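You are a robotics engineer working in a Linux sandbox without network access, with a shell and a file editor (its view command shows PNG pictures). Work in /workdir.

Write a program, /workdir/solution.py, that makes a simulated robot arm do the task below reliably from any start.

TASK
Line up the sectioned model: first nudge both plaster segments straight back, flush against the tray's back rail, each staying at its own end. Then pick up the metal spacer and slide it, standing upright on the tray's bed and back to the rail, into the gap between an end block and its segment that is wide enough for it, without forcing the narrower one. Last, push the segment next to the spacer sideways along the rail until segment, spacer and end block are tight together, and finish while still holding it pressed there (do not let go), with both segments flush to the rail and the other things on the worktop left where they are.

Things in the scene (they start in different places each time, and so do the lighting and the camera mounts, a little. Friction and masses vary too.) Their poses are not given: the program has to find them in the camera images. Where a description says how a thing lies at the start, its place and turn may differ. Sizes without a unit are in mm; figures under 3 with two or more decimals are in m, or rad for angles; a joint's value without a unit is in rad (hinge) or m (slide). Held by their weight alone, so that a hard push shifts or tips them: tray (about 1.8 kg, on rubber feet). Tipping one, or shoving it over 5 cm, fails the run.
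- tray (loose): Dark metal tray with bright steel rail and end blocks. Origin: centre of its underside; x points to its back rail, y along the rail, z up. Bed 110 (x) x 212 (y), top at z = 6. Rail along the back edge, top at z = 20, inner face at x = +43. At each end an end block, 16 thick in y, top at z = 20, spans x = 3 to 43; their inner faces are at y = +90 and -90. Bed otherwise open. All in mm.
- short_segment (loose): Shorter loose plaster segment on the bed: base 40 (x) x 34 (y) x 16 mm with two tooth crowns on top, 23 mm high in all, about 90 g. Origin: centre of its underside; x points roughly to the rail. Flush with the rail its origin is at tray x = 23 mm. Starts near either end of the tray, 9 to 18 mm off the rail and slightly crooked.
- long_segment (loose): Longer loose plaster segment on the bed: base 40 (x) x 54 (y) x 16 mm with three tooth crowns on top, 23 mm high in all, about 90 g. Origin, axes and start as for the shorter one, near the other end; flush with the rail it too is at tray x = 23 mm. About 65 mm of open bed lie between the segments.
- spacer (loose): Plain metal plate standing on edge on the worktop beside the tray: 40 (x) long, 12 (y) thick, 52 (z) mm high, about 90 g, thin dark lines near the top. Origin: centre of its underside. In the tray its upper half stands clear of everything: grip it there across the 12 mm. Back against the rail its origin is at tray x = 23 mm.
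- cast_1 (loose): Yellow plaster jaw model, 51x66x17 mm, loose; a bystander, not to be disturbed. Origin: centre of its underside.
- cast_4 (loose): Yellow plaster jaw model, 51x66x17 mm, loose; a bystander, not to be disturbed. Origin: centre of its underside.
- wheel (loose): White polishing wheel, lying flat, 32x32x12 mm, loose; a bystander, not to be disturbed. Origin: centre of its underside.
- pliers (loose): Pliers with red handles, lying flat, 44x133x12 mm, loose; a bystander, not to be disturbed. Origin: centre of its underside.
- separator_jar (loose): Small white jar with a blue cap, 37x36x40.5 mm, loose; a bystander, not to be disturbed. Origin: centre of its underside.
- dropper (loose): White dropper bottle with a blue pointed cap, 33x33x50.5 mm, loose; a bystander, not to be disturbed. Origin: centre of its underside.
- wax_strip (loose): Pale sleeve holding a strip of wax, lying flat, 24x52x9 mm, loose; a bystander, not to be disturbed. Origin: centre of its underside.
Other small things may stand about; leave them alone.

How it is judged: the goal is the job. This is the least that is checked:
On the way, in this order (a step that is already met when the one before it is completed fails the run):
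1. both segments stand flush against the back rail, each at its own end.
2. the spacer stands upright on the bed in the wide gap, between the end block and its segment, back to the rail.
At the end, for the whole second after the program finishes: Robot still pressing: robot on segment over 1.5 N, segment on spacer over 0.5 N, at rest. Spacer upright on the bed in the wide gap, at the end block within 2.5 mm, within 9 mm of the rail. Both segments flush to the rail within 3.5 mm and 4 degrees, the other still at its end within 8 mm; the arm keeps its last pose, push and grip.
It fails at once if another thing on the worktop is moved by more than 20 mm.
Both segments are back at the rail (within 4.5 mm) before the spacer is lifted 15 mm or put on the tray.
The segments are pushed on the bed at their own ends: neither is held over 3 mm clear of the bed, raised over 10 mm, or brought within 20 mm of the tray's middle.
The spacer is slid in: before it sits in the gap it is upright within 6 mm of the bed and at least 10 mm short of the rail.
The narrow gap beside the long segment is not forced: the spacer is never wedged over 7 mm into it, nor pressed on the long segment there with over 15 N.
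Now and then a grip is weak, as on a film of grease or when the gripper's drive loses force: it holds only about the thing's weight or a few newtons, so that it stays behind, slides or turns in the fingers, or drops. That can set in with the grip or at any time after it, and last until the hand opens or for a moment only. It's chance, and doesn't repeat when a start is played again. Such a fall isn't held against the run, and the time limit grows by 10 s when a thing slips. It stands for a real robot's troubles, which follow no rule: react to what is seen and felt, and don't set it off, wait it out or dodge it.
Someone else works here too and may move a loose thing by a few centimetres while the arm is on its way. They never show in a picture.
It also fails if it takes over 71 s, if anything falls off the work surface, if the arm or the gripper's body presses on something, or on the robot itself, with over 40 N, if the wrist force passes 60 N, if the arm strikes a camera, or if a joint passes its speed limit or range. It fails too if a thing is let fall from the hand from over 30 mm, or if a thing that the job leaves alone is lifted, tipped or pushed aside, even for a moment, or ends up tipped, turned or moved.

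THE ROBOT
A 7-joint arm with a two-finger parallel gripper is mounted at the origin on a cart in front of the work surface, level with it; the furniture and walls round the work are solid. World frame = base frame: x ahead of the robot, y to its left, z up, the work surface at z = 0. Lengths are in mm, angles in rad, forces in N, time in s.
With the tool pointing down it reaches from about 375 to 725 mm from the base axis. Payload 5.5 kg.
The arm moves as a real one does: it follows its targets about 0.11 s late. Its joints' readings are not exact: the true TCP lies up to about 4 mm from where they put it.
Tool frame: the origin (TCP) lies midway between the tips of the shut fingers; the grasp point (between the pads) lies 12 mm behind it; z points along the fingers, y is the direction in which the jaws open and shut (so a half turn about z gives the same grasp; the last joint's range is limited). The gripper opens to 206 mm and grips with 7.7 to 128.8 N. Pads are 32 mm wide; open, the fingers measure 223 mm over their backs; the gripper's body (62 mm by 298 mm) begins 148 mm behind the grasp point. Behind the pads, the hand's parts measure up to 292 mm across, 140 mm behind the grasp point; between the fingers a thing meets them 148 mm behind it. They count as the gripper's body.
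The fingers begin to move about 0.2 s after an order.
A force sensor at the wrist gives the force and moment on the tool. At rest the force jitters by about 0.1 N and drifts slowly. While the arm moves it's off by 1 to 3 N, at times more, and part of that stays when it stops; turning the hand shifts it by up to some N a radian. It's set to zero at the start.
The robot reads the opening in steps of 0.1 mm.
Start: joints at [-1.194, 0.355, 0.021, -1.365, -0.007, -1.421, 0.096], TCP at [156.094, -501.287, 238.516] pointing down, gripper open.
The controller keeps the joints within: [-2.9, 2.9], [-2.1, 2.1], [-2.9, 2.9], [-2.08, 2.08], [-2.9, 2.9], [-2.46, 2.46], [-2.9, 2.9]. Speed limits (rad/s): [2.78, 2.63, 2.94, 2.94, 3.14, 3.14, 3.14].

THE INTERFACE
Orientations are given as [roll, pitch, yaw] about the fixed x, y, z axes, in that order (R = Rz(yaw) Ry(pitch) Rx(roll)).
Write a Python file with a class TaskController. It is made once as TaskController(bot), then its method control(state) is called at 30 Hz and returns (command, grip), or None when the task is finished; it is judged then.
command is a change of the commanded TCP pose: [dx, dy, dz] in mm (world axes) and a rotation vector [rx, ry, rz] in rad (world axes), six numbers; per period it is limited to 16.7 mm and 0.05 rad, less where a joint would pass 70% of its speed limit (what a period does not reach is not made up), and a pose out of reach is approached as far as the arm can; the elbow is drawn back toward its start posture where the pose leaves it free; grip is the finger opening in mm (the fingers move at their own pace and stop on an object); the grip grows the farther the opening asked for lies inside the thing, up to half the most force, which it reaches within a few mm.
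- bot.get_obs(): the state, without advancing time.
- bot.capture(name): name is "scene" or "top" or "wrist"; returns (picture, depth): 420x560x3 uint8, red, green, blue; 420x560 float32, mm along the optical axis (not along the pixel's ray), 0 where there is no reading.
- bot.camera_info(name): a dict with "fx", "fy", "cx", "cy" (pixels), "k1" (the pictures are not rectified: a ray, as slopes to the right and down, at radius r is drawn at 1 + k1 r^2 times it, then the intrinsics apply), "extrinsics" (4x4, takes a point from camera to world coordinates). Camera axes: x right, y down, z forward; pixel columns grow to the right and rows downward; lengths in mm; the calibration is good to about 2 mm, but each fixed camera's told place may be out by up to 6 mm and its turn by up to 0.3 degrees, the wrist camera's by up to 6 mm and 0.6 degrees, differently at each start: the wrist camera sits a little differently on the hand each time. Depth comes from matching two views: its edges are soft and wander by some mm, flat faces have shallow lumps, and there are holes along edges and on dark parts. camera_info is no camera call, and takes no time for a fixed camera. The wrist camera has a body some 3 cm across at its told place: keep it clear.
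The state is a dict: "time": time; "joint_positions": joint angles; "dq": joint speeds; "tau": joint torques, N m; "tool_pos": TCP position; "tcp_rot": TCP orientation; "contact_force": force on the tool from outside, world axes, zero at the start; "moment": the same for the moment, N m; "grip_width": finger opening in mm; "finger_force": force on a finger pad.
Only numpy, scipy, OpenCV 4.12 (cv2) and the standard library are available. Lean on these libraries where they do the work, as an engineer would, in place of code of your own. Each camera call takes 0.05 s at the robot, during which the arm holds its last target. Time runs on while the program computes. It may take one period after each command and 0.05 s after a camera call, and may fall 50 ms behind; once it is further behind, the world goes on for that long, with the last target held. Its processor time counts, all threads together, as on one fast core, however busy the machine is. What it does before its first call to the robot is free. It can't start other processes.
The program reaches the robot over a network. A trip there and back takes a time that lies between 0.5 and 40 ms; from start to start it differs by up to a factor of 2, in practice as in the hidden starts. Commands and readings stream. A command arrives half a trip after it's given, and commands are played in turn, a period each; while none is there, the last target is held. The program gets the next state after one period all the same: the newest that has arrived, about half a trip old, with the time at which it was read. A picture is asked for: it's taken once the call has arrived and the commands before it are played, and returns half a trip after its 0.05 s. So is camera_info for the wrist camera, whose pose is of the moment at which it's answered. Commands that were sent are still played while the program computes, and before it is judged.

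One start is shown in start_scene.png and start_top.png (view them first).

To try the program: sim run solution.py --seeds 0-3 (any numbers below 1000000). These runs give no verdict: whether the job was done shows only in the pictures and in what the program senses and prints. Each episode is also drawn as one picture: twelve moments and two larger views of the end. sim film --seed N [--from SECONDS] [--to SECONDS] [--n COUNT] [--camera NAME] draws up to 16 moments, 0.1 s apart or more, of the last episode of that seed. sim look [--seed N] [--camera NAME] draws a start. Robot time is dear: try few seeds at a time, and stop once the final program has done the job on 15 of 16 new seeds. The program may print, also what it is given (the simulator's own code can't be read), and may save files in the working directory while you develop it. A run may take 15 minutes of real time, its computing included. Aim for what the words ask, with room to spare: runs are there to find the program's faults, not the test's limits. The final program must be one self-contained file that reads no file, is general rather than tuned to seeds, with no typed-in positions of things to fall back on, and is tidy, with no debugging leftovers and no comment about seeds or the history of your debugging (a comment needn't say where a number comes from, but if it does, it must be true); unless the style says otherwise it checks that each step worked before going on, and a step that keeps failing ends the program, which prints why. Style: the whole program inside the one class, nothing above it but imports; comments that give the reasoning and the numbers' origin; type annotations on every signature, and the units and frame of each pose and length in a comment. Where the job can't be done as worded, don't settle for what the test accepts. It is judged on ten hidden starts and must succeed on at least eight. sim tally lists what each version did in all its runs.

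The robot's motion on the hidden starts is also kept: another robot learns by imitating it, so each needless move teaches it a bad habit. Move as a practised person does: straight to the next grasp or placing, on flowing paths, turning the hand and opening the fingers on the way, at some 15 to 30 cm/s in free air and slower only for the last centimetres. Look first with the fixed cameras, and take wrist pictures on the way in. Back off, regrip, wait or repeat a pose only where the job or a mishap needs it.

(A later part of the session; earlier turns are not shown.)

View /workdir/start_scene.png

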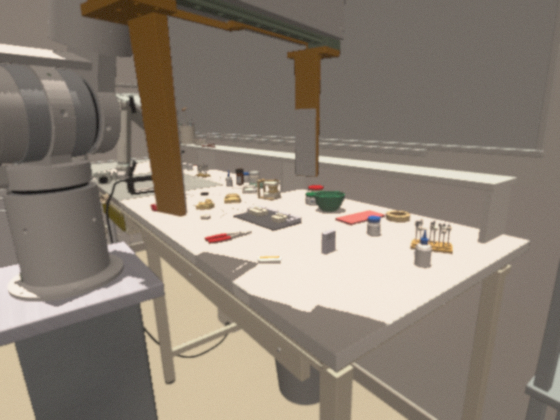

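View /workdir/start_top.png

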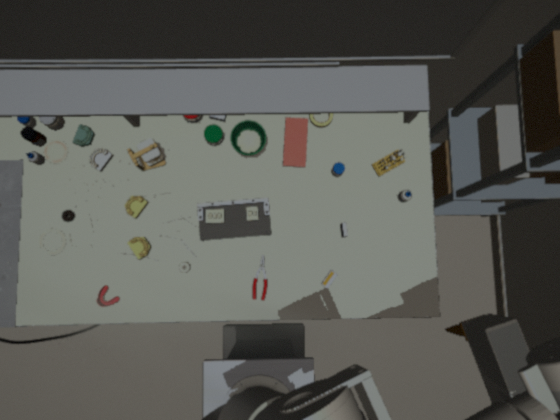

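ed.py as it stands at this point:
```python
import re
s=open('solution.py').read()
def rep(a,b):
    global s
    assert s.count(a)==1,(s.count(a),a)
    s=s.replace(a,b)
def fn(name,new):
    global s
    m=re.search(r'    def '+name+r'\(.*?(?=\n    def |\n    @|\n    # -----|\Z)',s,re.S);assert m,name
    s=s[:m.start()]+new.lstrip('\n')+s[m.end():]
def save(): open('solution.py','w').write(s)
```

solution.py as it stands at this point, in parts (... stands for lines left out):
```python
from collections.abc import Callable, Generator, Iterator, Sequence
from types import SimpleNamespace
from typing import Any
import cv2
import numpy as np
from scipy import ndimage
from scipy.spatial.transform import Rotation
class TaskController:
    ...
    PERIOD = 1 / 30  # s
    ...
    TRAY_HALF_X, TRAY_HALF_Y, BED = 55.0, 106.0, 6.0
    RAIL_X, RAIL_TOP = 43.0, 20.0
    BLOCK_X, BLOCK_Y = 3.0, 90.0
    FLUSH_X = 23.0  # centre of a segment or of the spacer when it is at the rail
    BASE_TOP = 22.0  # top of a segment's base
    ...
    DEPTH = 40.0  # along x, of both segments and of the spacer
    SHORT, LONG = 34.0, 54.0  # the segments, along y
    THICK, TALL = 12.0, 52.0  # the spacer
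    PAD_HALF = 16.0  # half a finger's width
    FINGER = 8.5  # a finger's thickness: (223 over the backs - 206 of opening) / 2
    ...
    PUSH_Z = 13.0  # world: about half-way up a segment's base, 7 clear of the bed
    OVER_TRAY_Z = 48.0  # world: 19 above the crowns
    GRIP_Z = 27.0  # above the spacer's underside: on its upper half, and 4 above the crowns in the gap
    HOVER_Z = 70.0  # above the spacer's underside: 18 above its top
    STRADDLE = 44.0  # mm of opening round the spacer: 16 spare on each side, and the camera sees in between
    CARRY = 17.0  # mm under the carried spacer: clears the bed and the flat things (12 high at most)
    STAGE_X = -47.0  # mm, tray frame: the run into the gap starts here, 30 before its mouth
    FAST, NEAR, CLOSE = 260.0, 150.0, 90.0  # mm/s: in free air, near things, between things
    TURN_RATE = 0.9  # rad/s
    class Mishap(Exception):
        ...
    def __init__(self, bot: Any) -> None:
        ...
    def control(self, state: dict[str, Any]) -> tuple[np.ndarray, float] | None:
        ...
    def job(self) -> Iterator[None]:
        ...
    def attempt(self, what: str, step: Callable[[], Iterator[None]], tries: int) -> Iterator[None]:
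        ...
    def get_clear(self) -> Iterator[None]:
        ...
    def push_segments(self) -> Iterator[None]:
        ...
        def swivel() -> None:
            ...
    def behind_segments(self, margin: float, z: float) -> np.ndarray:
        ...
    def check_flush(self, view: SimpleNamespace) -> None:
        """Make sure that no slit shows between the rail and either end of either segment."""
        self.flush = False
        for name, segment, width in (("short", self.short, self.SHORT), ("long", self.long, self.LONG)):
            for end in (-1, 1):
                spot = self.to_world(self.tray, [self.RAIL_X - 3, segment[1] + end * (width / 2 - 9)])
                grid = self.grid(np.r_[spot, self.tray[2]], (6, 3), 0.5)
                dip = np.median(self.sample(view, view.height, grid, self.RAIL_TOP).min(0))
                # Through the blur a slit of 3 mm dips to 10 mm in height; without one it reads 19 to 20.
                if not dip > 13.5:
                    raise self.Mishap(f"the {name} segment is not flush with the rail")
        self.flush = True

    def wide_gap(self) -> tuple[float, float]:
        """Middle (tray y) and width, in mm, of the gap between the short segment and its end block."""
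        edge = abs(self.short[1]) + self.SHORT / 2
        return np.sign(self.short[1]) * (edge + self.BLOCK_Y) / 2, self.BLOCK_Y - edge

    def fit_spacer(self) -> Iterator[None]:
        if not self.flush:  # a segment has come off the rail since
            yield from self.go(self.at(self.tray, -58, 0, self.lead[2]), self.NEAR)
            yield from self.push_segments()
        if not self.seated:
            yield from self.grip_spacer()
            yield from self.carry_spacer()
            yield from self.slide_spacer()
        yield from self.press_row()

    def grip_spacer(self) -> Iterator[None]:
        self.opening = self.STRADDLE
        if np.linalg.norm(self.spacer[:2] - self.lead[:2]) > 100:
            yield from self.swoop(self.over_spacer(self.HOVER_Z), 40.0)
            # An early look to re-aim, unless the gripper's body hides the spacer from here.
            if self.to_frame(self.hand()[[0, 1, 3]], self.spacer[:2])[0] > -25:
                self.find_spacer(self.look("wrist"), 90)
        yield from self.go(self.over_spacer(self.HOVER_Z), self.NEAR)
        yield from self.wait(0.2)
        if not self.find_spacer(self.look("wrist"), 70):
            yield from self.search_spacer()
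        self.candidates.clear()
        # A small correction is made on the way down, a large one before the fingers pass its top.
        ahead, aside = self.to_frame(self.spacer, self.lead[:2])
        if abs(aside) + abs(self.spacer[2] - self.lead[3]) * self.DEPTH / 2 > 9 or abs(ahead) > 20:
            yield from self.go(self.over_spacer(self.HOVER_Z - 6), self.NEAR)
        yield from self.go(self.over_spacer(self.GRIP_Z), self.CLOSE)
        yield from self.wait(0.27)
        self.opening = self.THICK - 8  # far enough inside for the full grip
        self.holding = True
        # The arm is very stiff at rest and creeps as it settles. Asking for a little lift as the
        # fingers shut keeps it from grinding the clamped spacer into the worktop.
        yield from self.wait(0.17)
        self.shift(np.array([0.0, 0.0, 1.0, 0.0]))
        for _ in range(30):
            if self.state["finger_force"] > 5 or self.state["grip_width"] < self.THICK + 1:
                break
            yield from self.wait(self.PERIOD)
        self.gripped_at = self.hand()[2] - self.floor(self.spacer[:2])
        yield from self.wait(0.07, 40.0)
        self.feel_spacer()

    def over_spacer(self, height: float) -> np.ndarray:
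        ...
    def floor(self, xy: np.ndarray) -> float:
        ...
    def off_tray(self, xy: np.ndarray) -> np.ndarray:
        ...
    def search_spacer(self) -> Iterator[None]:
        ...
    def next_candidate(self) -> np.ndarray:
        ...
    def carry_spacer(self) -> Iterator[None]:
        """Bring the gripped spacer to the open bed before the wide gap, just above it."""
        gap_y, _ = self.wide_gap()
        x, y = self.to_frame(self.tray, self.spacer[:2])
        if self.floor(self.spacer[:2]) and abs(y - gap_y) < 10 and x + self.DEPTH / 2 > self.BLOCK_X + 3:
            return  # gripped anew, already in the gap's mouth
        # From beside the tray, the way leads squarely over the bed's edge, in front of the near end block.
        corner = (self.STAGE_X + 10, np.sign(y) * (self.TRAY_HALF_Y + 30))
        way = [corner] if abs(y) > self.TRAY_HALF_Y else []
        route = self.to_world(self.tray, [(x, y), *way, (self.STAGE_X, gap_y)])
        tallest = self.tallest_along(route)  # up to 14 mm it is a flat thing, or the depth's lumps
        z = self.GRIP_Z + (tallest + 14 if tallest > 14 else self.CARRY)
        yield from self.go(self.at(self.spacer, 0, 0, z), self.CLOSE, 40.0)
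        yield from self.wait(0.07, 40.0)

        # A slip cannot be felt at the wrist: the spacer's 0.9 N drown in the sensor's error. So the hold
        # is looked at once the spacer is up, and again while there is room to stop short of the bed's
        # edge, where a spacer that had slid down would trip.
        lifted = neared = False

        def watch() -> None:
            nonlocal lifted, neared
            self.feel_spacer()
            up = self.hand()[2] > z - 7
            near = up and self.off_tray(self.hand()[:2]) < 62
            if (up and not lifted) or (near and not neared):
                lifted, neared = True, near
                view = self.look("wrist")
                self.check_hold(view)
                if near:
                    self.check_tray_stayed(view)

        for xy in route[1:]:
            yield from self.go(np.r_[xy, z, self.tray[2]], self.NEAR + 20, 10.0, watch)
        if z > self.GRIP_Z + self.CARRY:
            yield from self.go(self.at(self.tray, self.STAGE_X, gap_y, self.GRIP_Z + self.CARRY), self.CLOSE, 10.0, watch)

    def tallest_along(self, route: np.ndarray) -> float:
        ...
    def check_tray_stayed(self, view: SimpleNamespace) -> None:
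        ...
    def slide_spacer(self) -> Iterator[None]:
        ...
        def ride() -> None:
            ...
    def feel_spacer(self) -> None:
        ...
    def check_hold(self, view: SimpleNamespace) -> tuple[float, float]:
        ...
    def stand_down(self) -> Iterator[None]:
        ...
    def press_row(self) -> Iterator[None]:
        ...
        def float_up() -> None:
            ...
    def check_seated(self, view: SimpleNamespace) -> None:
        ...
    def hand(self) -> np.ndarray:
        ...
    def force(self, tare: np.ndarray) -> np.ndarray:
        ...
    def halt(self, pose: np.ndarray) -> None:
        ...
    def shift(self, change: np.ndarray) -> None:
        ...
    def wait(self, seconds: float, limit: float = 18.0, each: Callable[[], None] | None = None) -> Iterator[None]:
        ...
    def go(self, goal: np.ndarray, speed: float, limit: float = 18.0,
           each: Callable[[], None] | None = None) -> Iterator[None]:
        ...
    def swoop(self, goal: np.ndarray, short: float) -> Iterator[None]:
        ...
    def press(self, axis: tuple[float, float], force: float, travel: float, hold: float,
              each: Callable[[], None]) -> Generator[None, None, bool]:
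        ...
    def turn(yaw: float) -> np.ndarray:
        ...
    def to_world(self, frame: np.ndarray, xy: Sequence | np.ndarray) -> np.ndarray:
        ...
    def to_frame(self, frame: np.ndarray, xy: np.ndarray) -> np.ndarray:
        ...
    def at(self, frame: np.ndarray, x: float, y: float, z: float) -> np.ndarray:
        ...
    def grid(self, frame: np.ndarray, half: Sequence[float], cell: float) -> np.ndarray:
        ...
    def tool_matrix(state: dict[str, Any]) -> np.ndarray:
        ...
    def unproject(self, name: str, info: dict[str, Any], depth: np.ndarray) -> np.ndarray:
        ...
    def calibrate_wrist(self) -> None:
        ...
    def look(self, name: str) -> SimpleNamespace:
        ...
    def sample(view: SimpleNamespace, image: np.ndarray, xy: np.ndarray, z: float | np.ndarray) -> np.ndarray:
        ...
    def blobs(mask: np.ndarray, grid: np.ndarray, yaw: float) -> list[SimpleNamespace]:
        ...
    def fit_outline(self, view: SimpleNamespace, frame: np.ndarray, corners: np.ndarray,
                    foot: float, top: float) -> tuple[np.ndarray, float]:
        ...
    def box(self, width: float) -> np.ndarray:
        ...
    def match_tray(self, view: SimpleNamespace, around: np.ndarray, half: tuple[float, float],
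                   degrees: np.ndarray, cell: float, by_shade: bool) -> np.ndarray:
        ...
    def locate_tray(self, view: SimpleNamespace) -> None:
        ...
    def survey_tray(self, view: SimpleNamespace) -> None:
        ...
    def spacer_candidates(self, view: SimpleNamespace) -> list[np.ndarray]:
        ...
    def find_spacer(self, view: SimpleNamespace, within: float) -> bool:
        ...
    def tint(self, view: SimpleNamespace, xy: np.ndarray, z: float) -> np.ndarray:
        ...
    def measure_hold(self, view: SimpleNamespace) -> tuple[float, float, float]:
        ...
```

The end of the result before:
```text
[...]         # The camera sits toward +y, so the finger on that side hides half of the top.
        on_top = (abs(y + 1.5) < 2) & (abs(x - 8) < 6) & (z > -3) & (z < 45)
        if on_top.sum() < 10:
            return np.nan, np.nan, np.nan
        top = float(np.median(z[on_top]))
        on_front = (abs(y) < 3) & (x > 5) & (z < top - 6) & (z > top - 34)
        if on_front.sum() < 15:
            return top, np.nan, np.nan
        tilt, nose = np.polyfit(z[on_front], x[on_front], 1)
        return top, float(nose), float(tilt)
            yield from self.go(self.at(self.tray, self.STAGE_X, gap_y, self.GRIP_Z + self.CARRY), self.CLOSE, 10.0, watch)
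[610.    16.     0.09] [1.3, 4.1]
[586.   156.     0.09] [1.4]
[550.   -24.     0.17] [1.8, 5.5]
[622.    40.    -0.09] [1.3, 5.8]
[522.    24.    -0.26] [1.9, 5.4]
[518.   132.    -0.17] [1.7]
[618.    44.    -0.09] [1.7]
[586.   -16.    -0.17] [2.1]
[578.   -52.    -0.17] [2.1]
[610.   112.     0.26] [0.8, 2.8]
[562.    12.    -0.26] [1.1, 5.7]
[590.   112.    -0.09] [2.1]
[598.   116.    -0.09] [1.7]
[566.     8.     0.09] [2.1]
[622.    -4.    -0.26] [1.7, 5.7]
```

```bash
cd /workdir; cat > e6.py <<'E'
from ed import *
rep('''            yield from self.go(self.at(self.tray, self.STAGE_X, gap_y, self.GRIP_Z + self.CARRY), self.CLOSE, 10.0, watch)
''','''            yield from self.go(np.r_[route[-1], self.GRIP_Z + self.CARRY, self.tray[2]], self.CLOSE, 10.0, watch)
''')
rep("a slit of 3 mm dips to 10 mm in height; without one it reads 19 to 20.","a slit of some 3 mm dips to about 10 mm in height; without one it reads 20.")
rep('''    def fit_spacer(self) -> Iterator[None]:
''','''    def fit_spacer(self) -> Iterator[None]:
        """The rest of the job, taken up from wherever a mishap has left it."""
''')
rep('''    def grip_spacer(self) -> Iterator[None]:
''','''    def grip_spacer(self) -> Iterator[None]:
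        """Come down astride the spacer, wherever it stands by now, and shut on its upper half."""
''')
save()
E
python3 e6.py; sed -n 262,470p solution.py; sim run solution.py --seeds 100-107
```

```text
    def carry_spacer(self) -> Iterator[None]:
        """Bring the gripped spacer to the open bed before the wide gap, just above it."""
        gap_y, _ = self.wide_gap()
        x, y = self.to_frame(self.tray, self.spacer[:2])
        if self.floor(self.spacer[:2]) and abs(y - gap_y) < 10 and x + self.DEPTH / 2 > self.BLOCK_X + 3:
            return  # gripped anew, already in the gap's mouth
        # From beside the tray, the way leads squarely over the bed's edge, in front of the near end block.
        corner = (self.STAGE_X + 10, np.sign(y) * (self.TRAY_HALF_Y + 30))
        way = [corner] if abs(y) > self.TRAY_HALF_Y else []
        route = self.to_world(self.tray, [(x, y), *way, (self.STAGE_X, gap_y)])
        tallest = self.tallest_along(route)  # up to 14 mm it is a flat thing, or the depth's lumps
        z = self.GRIP_Z + (tallest + 14 if tallest > 14 else self.CARRY)
        yield from self.go(self.at(self.spacer, 0, 0, z), self.CLOSE, 40.0)
        yield from self.wait(0.07, 40.0)

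        # A slip cannot be felt at the wrist: the spacer's 0.9 N drown in the sensor's error. So the hold
        # is looked at once the spacer is up, and again while there is room to stop short of the bed's
        # edge, where a spacer that had slid down would trip.
        lifted = neared = False

        def watch() -> None:
            nonlocal lifted, neared
            self.feel_spacer()
            up = self.hand()[2] > z - 7
            near = up and self.off_tray(self.hand()[:2]) < 62
            if (up and not lifted) or (near and not neared):
                lifted, neared = True, near
                view = self.look("wrist")
                self.check_hold(view)
                if near:
                    self.check_tray_stayed(view)

        for xy in route[1:]:
            yield from self.go(np.r_[xy, z, self.tray[2]], self.NEAR + 20, 10.0, watch)
        if z > self.GRIP_Z + self.CARRY:
            yield from self.go(np.r_[route[-1], self.GRIP_Z + self.CARRY, self.tray[2]], self.CLOSE, 10.0, watch)

    def tallest_along(self, route: np.ndarray) -> float:
        """Height in mm of the tallest bystander within 45 mm of a route (world xy), from above."""
        spots = np.vstack([np.linspace(a, b, 40) for a, b in zip(route, route[1:])])
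        xy = (spots[:, None] + self.grid(np.zeros(3), (45, 45), 9.0).reshape(-1, 2))
        height = self.sample(self.overview, self.overview.height, xy, 20.0)
        other = ((np.linalg.norm(xy - spots[:, None], axis=2) <= 45) & (height < 120)
                 & (self.off_tray(xy) > 15) & (np.linalg.norm(xy - self.first_seen[:2], axis=2) > 38))
        return float(height[other].max(initial=0.0))

    def check_tray_stayed(self, view: SimpleNamespace) -> None:
        seen = self.match_tray(view, self.tray, (159, 195), np.arange(-15, 16, 3), 3.0, False)
        if np.linalg.norm(seen[:2] - self.tray[:2]) > 10:
            self.tray = seen
            raise self.Mishap("the tray has been moved")

    def slide_spacer(self) -> Iterator[None]:
        """Land the spacer on the bed, slide it up to the rail and let go of it.

        Whenever a joint starts or reverses, its friction makes the hand stray by some mm, and metal
        meets metal at over 100 N/mm. So the spacer comes down on a flattening slope, with the joints
        already running, and the last millimetre is left to the force.
        """
        start = self.to_frame(self.tray, self.lead[:2])[0]
        for run, height, speed in ((9, 4.5, 30.0), (15, 2.5, 24.0)):  # mm along and above the bed, mm/s
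            yield from self.go(self.at(self.tray, min(start + run, self.FLUSH_X - 3), self.wide_gap()[0],
                                       self.BED + self.gripped_at + height), speed, 10.0, self.feel_spacer)
        view = self.look("wrist")
        on_bed, nose = self.check_hold(view)
        self.survey_tray(view)
        self.check_flush(view)
        gap_y, width = self.wide_gap()
        if width < self.THICK + 1.5:
            raise self.Mishap(f"the gap beside the short segment is only {width:.1f} mm wide")
        near_rail = self.RAIL_X - nose - 2.5  # tray x of the TCP with the spacer 2.5 mm short of the rail
        yield from self.go(self.at(self.tray, min(start + 19, near_rail), gap_y, on_bed + 1.1), 24.0, 10.0,
                           self.feel_spacer)
        tare = self.state["contact_force"]
        trim = 0.0  # mm along tray y, against the joints' friction, which makes the hand stray 2 mm

        def ride() -> None:
            """Keep about 2 N on the bed, keep to the gap's middle and yield to its walls."""
            nonlocal trim
            self.feel_spacer()
            _, side_force, up_force = self.force(tare)
            lowest = -1.8 if self.sent[2] > on_bed - 2 else 0.0  # mm/s; a weak grip never builds up 2 N
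            rise = np.clip(0.7 * (up_force - 2.0) - 0.4, lowest, 5.0) * self.PERIOD
            change = 0.3 * (0.6 * (gap_y - self.to_frame(self.tray, self.hand()[:2])[1]) - trim)
            trim += change
            change += np.clip(side_force - np.clip(side_force, -2.0, 2.0), -4.0, 4.0) * self.PERIOD
            self.shift(np.r_[self.turn(self.tray[2]) @ [0.0, change], rise, 0.0])

        yield from self.go(self.at(self.tray, near_rail, gap_y, self.lead[2]), 30.0, 12.0, ride)
        yield from self.wait(0.2, 12.0, ride)
        yield from self.press((1, 0), 2.5, 6.0, 0.03, ride)
        self.opening = self.THICK + 12
        self.holding, self.seated = False, True
        self.spacer = np.r_[self.to_world(self.tray, [self.FLUSH_X, gap_y]), self.tray[2]]
        yield from self.wait(0.17, 40.0)
        yield from self.go(self.at(self.tray, near_rail, gap_y, self.BED + self.HOVER_Z - 5), self.NEAR - 30, 40.0)

    def feel_spacer(self) -> None:
        if abs(self.state["grip_width"] - self.THICK) > 2.5:
            raise self.Mishap("the spacer is not squarely between the fingers")

    def check_hold(self, view: SimpleNamespace) -> tuple[float, float]:
        """Make sure the spacer hangs as it was gripped.

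        Returns the TCP's world z at which it stands on the bed, and the hand-frame x of its front, in mm.
        """
        top, nose, tilt = self.measure_hold(view)
        if not (abs(self.TALL - top - self.GRIP_Z) < 4 and abs(nose - self.DEPTH / 2) < 5 and abs(tilt) < 0.08):
            raise self.Mishap("the spacer has slipped in the fingers")
        return self.BED + max(self.TALL - top, self.gripped_at), nose

    def stand_down(self) -> Iterator[None]:
        """Lower a badly held spacer onto what is under it and let go: it rights itself on its base."""
        top, _, tilt = self.measure_hold(self.look("wrist"))
        underside = self.lead[2] + top - self.TALL - self.DEPTH / 2 * abs(np.nan_to_num(tilt))  # NaN if it is gone
        if underside > self.BED - 2 and self.off_tray(self.lead[:2]) < self.THICK:  # not on the bed's very edge
            x, y = self.to_frame(self.tray, self.lead[:2])
            inside = self.TRAY_HALF_Y - self.THICK
            yield from self.go(self.at(self.tray, max(x, self.STAGE_X + 5), np.clip(y, -inside, inside), self.lead[2]),
                               40.0)
        self.spacer = self.lead[[0, 1, 3]]
        clearance = underside - self.floor(self.spacer[:2])
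        if clearance > 2:
            yield from self.go(self.lead - [0, 0, clearance - 1.5, 0], 40.0, 40.0)
            yield from self.wait(0.2, 40.0)
        self.opening = self.THICK + 12
        self.holding = False
        yield from self.wait(0.3, 40.0)
        self.opening = self.STRADDLE

    def press_row(self) -> Iterator[None]:
        """With the back of the shut fingers, push the short segment and the spacer up to the end block."""
        side = np.sign(self.short[1])
        self.opening = min(self.opening, self.THICK + 12)
        inner = self.short[1] - side * (self.SHORT / 2 + self.FINGER + 8)
        # The fingers stay 5 mm or more off the rail. They edge toward it as they push, so that their friction
        # draws the segment to the rail and not away from it.
        yield from self.go(self.at(self.tray, self.FLUSH_X - 9, inner, self.BED + self.HOVER_Z - 10), self.NEAR - 30)
        self.opening = 0.0
        yield from self.go(self.at(self.tray, self.FLUSH_X - 7, inner, self.PUSH_Z), self.CLOSE)
        self.check_seated(self.look("wrist"))
        tight = side * (self.BLOCK_Y - self.THICK - self.SHORT - self.FINGER)  # tray y of the TCP
        yield from self.wait(0.1)
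        yield from self.go(self.at(self.tray, self.FLUSH_X - 3, tight - side * 2.5, self.PUSH_Z), 25.0, 10.0)
        yield from self.wait(0.2)
        tare = self.state["contact_force"]

        def float_up() -> None:
            """Ease off any bearing down on the segment: the bed's friction would take up the push."""
            self.shift(np.array([0.0, 0.0, np.clip(0.6 * (self.force(tare)[2] - 1.5), 0.0, 3.0) * self.PERIOD, 0.0]))

        # 6 N leaves room for the sensor's 3 N of offset, and does not shift the tray.
        pressing = yield from self.press((0.2, side), 6.0, 8.0, 0.5, float_up)
        self.short[1] = self.to_frame(self.tray, self.hand()[:2])[1] + side * (self.FINGER + self.SHORT / 2)
        self.check_seated(self.look("wrist"))
        if not pressing or self.wide_gap()[1] > self.THICK + 2.5:
            raise self.Mishap("the row is not tight")
        print("Done: segment, spacer and end block are pressed together.")

    def check_seated(self, view: SimpleNamespace) -> None:
        """Make sure the spacer stands in the wide gap, and it and the segments are at the rail."""
        self.locate_tray(view)
        # The gripper's body hides the near end of its top from here; the end at the rail is enough.
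        top = view.points[abs(view.height - self.BED - self.TALL) < 3]
        x, y = self.to_frame(self.tray, top[:, :2]).T
        y = y - self.wide_gap()[0]
        there = (abs(y) < 14) & (x > 0) & (x < self.TRAY_HALF_X)
        if there.sum() < 150 or np.percentile(x[there], 97) < self.RAIL_X - 5 or abs(np.median(y[there])) > 5:
            self.seated = False
            raise self.Mishap("the spacer does not stand in the gap at the rail")
        self.check_flush(view)

    # ------------------------------------------------------------------ moving

    def hand(self) -> np.ndarray:
        """The measured pose."""
        return np.r_[self.state["tool_pos"], self.state["tcp_rot"][2]]

    def force(self, tare: np.ndarray) -> np.ndarray:
        """Force on the hand beyond `tare` (world axes), in N along the hand frame's axes."""
        force = self.state["contact_force"] - tare
        return np.r_[force[:2] @ self.turn(self.sent[3]), force[2]]

    def halt(self, pose: np.ndarray) -> None:
        self.lead = pose.copy()
        self.trail = np.tile(pose, (len(self.blend), 1))

    def shift(self, change: np.ndarray) -> None:
        """Change the commanded pose at once, without the running average's delay."""
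        self.lead = self.lead + change
        self.trail = self.trail + change

    def wait(self, seconds: float, limit: float = 18.0, each: Callable[[], None] | None = None) -> Iterator[None]:
        """Let the hand follow for a while, calling `each` every period.

        A sideways force of over `limit` N is a mishap, and so is an upward one of 20 N more than that.
        """
        for _ in range(round(seconds / self.PERIOD)):
            force = self.state["contact_force"]
            if np.hypot(force[0], force[1]) > limit or force[2] > limit + 20:
                raise self.Mishap(f"the hand ran into something ({np.linalg.norm(force):.0f} N)")
            if each:
                each()
            yield

    def go(self, goal: np.ndarray, speed: float, limit: float = 18.0,
           each: Callable[[], None] | None = None) -> Iterator[None]:
        """Lead straight to the pose `goal` at `speed` mm/s. The hand arrives about 0.4 s later."""
        way = goal - self.lead
seed 100: ran (21.08 s, 0.11 s of it while the program computed)
  peaks (forces smoothed over 0.04 s; joint_speed as a share of its limit): {'wrist_N': 8.75, 'joint_speed': 0.34}
  printed:
    Done: segment, spacer and end block are pressed together.
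seed 101: ran (18.86 s, 0.1 s of it while the program computed)
  peaks (forces smoothed over 0.04 s; joint_speed as a share of its limit): {'wrist_N': 10.44, 'joint_speed': 0.23}
  printed:
    Done: segment, spacer and end block are pressed together.
seed 102: ran (19.61 s, 0.1 s of it while the program computed)
  peaks (forces smoothed over 0.04 s; joint_speed as a share of its limit): {'wrist_N': 9.03, 'joint_speed': 0.4}; upsets: ['spacer was moved 26 mm at 1.6 s']
  printed:
    Done: segment, spacer and end block are pressed together.
seed 103: ran (20.87 s, 0.1 s of it while the program computed)
  peaks (forces smoothed over 0.04 s; joint_speed as a share of its limit): {'wrist_N': 17.23, 'joint_speed': 0.22}; upsets: ['spacer was moved 18 mm at 6.7 s']
  printed:
    Done: segment, spacer and end block are pressed together.
seed 104: ran (20.42 s, 0.1 s of it while the program computed)
  peaks (forces smoothed over 0.04 s; joint_speed as a share of its limit): {'wrist_N': 10.23, 'joint_speed': 0.21}
  printed:
    Done: segment, spacer and end block are pressed together.
seed 105: ran (24.51 s, 0.11 s of it while the program computed)
  peaks (forces smoothed over 0.04 s; joint_speed as a share of its limit): {'wrist_N': 8.86, 'joint_speed': 0.21}; upsets: ['spacer was moved 29 mm at 7.7 s']
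  printed:
    12.2 s, fitting the spacer, try 1: the spacer has slipped in the fingers
    Done: segment, spacer and end block are pressed together.
seed 106: ran (18.92 s, 0.11 s of it while the program computed)
  peaks (forces smoothed over 0.04 s; joint_speed as a share of its limit): {'wrist_N': 9.82, 'joint_speed': 0.35}
  printed:
    Done: segment, spacer and end block are pressed together.
seed 107: ran (19.16 s, 0.1 s of it while the program computed)
  peaks (forces smoothed over 0.04 s; joint_speed as a share of its limit): {'wrist_N': 11.93, 'joint_speed': 0.28}
  printed:
    Done: segment, spacer and end block are pressed together.
seed 100 drawn, picture: /workdir/pics/film_37_100.png
seed 101 drawn, picture: /workdir/pics/film_37_101.png
seed 102 drawn, picture: /workdir/pics/film_37_102.png
seed 103 drawn, picture: /workdir/pics/film_37_103.png
seed 104 drawn, picture: /workdir/pics/film_37_104.png
seed 105 drawn, picture: /workdir/pics/film_37_105.png
seed 106 drawn, picture: /workdir/pics/film_37_106.png
seed 107 drawn, picture: /workdir/pics/film_37_107.png
8 run
```

```bash
cd /workdir; sim run solution.py --seeds 108-115; sim film --seed 105 --from 9.8 --to 14.5 --n 12 --camera wrist; python3 - <<'E'
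import cv2,glob,numpy as np
T=[]
for s in range(100,116):
    im=cv2.imread(sorted(glob.glob(f'pics/film_*_{s}.png'))[-1])
    c=cv2.resize(im[835:965,160:520],None,fx=1.45,fy=1.45,interpolation=cv2.INTER_CUBIC);cv2.putText(c,str(s),(4,18),0,.6,(0,0,255),2);T.append(c)
T+= [T[0]*0]*2
cv2.imwrite('a.png',np.vstack([np.hstack(T[i:i+3]) for i in range(0,18,3)]))
E
ls -t pics | head -2
```

View /workdir/a.png

```text
seed 108: ran (27.78 s, 0.11 s of it while the program computed)
  peaks (forces smoothed over 0.04 s; joint_speed as a share of its limit): {'wrist_N': 9.36, 'joint_speed': 0.19}; upsets: ['spacer was moved 27 mm at 1.7 s']
  printed:
    5.3 s, pushing the segments back, try 1: the short segment is not flush with the rail
    16.5 s, fitting the spacer, try 1: the gap beside the short segment is only 13.3 mm wide
    Done: segment, spacer and end block are pressed together.
seed 109: ran (20.02 s, 0.11 s of it while the program computed)
  peaks (forces smoothed over 0.04 s; joint_speed as a share of its limit): {'wrist_N': 9.33, 'joint_speed': 0.43}
  printed:
    Done: segment, spacer and end block are pressed together.
seed 110: ran (20.55 s, 0.11 s of it while the program computed)
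  peaks (forces smoothed over 0.04 s; joint_speed as a share of its limit): {'wrist_N': 8.98, 'joint_speed': 0.19}
  printed:
    Done: segment, spacer and end block are pressed together.
seed 111: ran (19.53 s, 0.1 s of it while the program computed)
  peaks (forces smoothed over 0.04 s; joint_speed as a share of its limit): {'wrist_N': 8.86, 'joint_speed': 0.22}
  printed:
    Done: segment, spacer and end block are pressed together.
seed 112: ran (21.62 s, 0.11 s of it while the program computed)
  peaks (forces smoothed over 0.04 s; joint_speed as a share of its limit): {'wrist_N': 8.81, 'joint_speed': 0.22}
  printed:
    Done: segment, spacer and end block are pressed together.
seed 113: ran (19.0 s, 0.12 s of it while the program computed)
  peaks (forces smoothed over 0.04 s; joint_speed as a share of its limit): {'wrist_N': 8.97, 'joint_speed': 0.32}
  printed:
    Done: segment, spacer and end block are pressed together.
seed 114: ran (19.39 s, 0.11 s of it while the program computed)
  peaks (forces smoothed over 0.04 s; joint_speed as a share of its limit): {'wrist_N': 8.25, 'joint_speed': 0.22}
  printed:
    Done: segment, spacer and end block are pressed together.
seed 115: ran (18.07 s, 0.1 s of it while the program computed)
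  peaks (forces smoothed over 0.04 s; joint_speed as a share of its limit): {'wrist_N': 8.78, 'joint_speed': 0.21}
  printed:
    Done: segment, spacer and end block are pressed together.
seed 108 drawn, picture: /workdir/pics/film_45_108.png
seed 109 drawn, picture: /workdir/pics/film_45_109.png
seed 110 drawn, picture: /workdir/pics/film_45_110.png
seed 111 drawn, picture: /workdir/pics/film_45_111.png
seed 112 drawn, picture: /workdir/pics/film_45_112.png
seed 113 drawn, picture: /workdir/pics/film_45_113.png
seed 114 drawn, picture: /workdir/pics/film_45_114.png
seed 115 drawn, picture: /workdir/pics/film_45_115.png
8 run
picture: /workdir/pics/part_1_105.png
part_1_105.png
film_45_115.png
```

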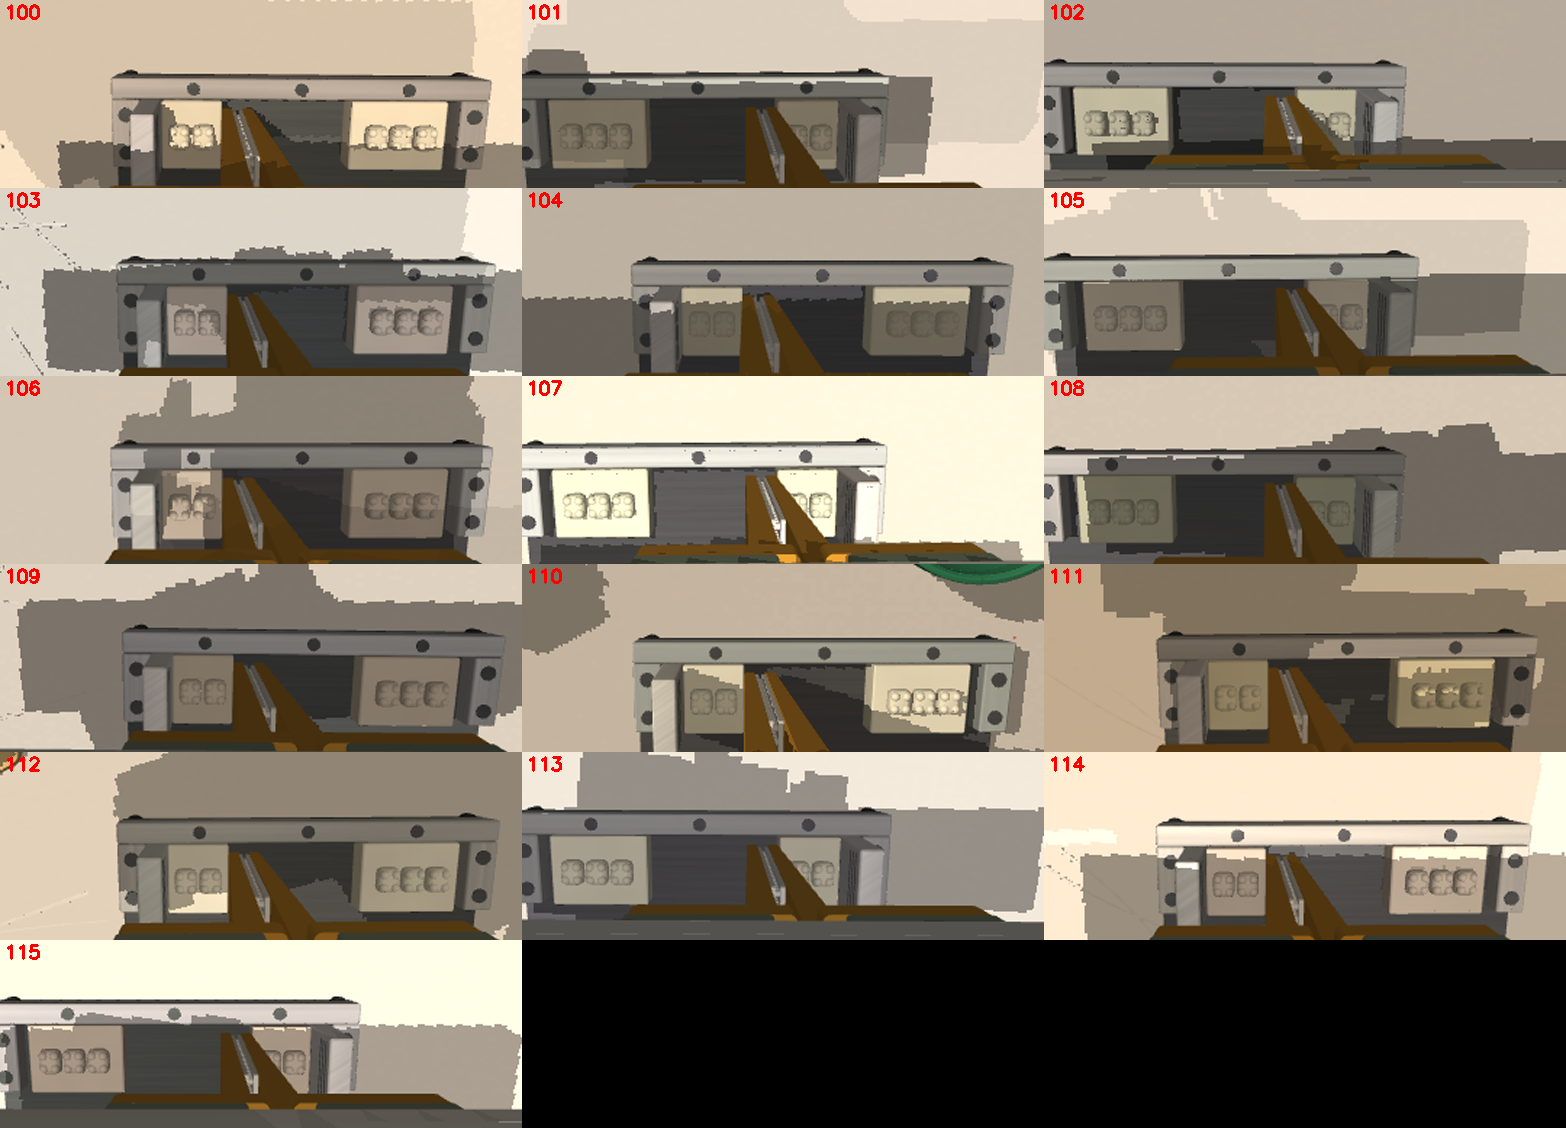

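```bash
cd /workdir; sim film --seed 108 --from 3.4 --to 8.9 --n 12 --camera wrist; cat solution_notes.py devtail.py | sed 's/^        yield from self.attempt("fitting the spacer".*//' > dev.py; sim run dev.py --seeds 108
```

View /workdir/pics/part_1_105.png

View /workdir/pics/part_2_108.png

```text
picture: /workdir/pics/part_2_108.png
seed 108: ran (12.03 s, 0.11 s of it while the program computed)
  peaks (forces smoothed over 0.04 s; joint_speed as a share of its limit): {'wrist_N': 8.72, 'joint_speed': 0.19}; upsets: ['spacer was moved 27 mm at 1.7 s']
  printed:
    3.43 before [  9.08 -55.58   0.05] [ 6.79 53.97  0.01]
    5.3 s, pushing the segments back, try 1: the short segment is not flush with the rail
    7.39 before [ 21.91 -54.88   0.07] [23.13 54.83 -0.  ]
    9.18 pushed [-13.53  -1.14] [ 22.66 -59.72  -0.01] [23.55 52.24 -0.  ] [18.39 19.91 19.84 20.2 ] 0.1
    after [-0.41  0.02 -1.36] [-0.17 -0.36 -0.17]
    log 40044
seed 108 drawn, picture: /workdir/pics/film_46_108.png
1 run
```

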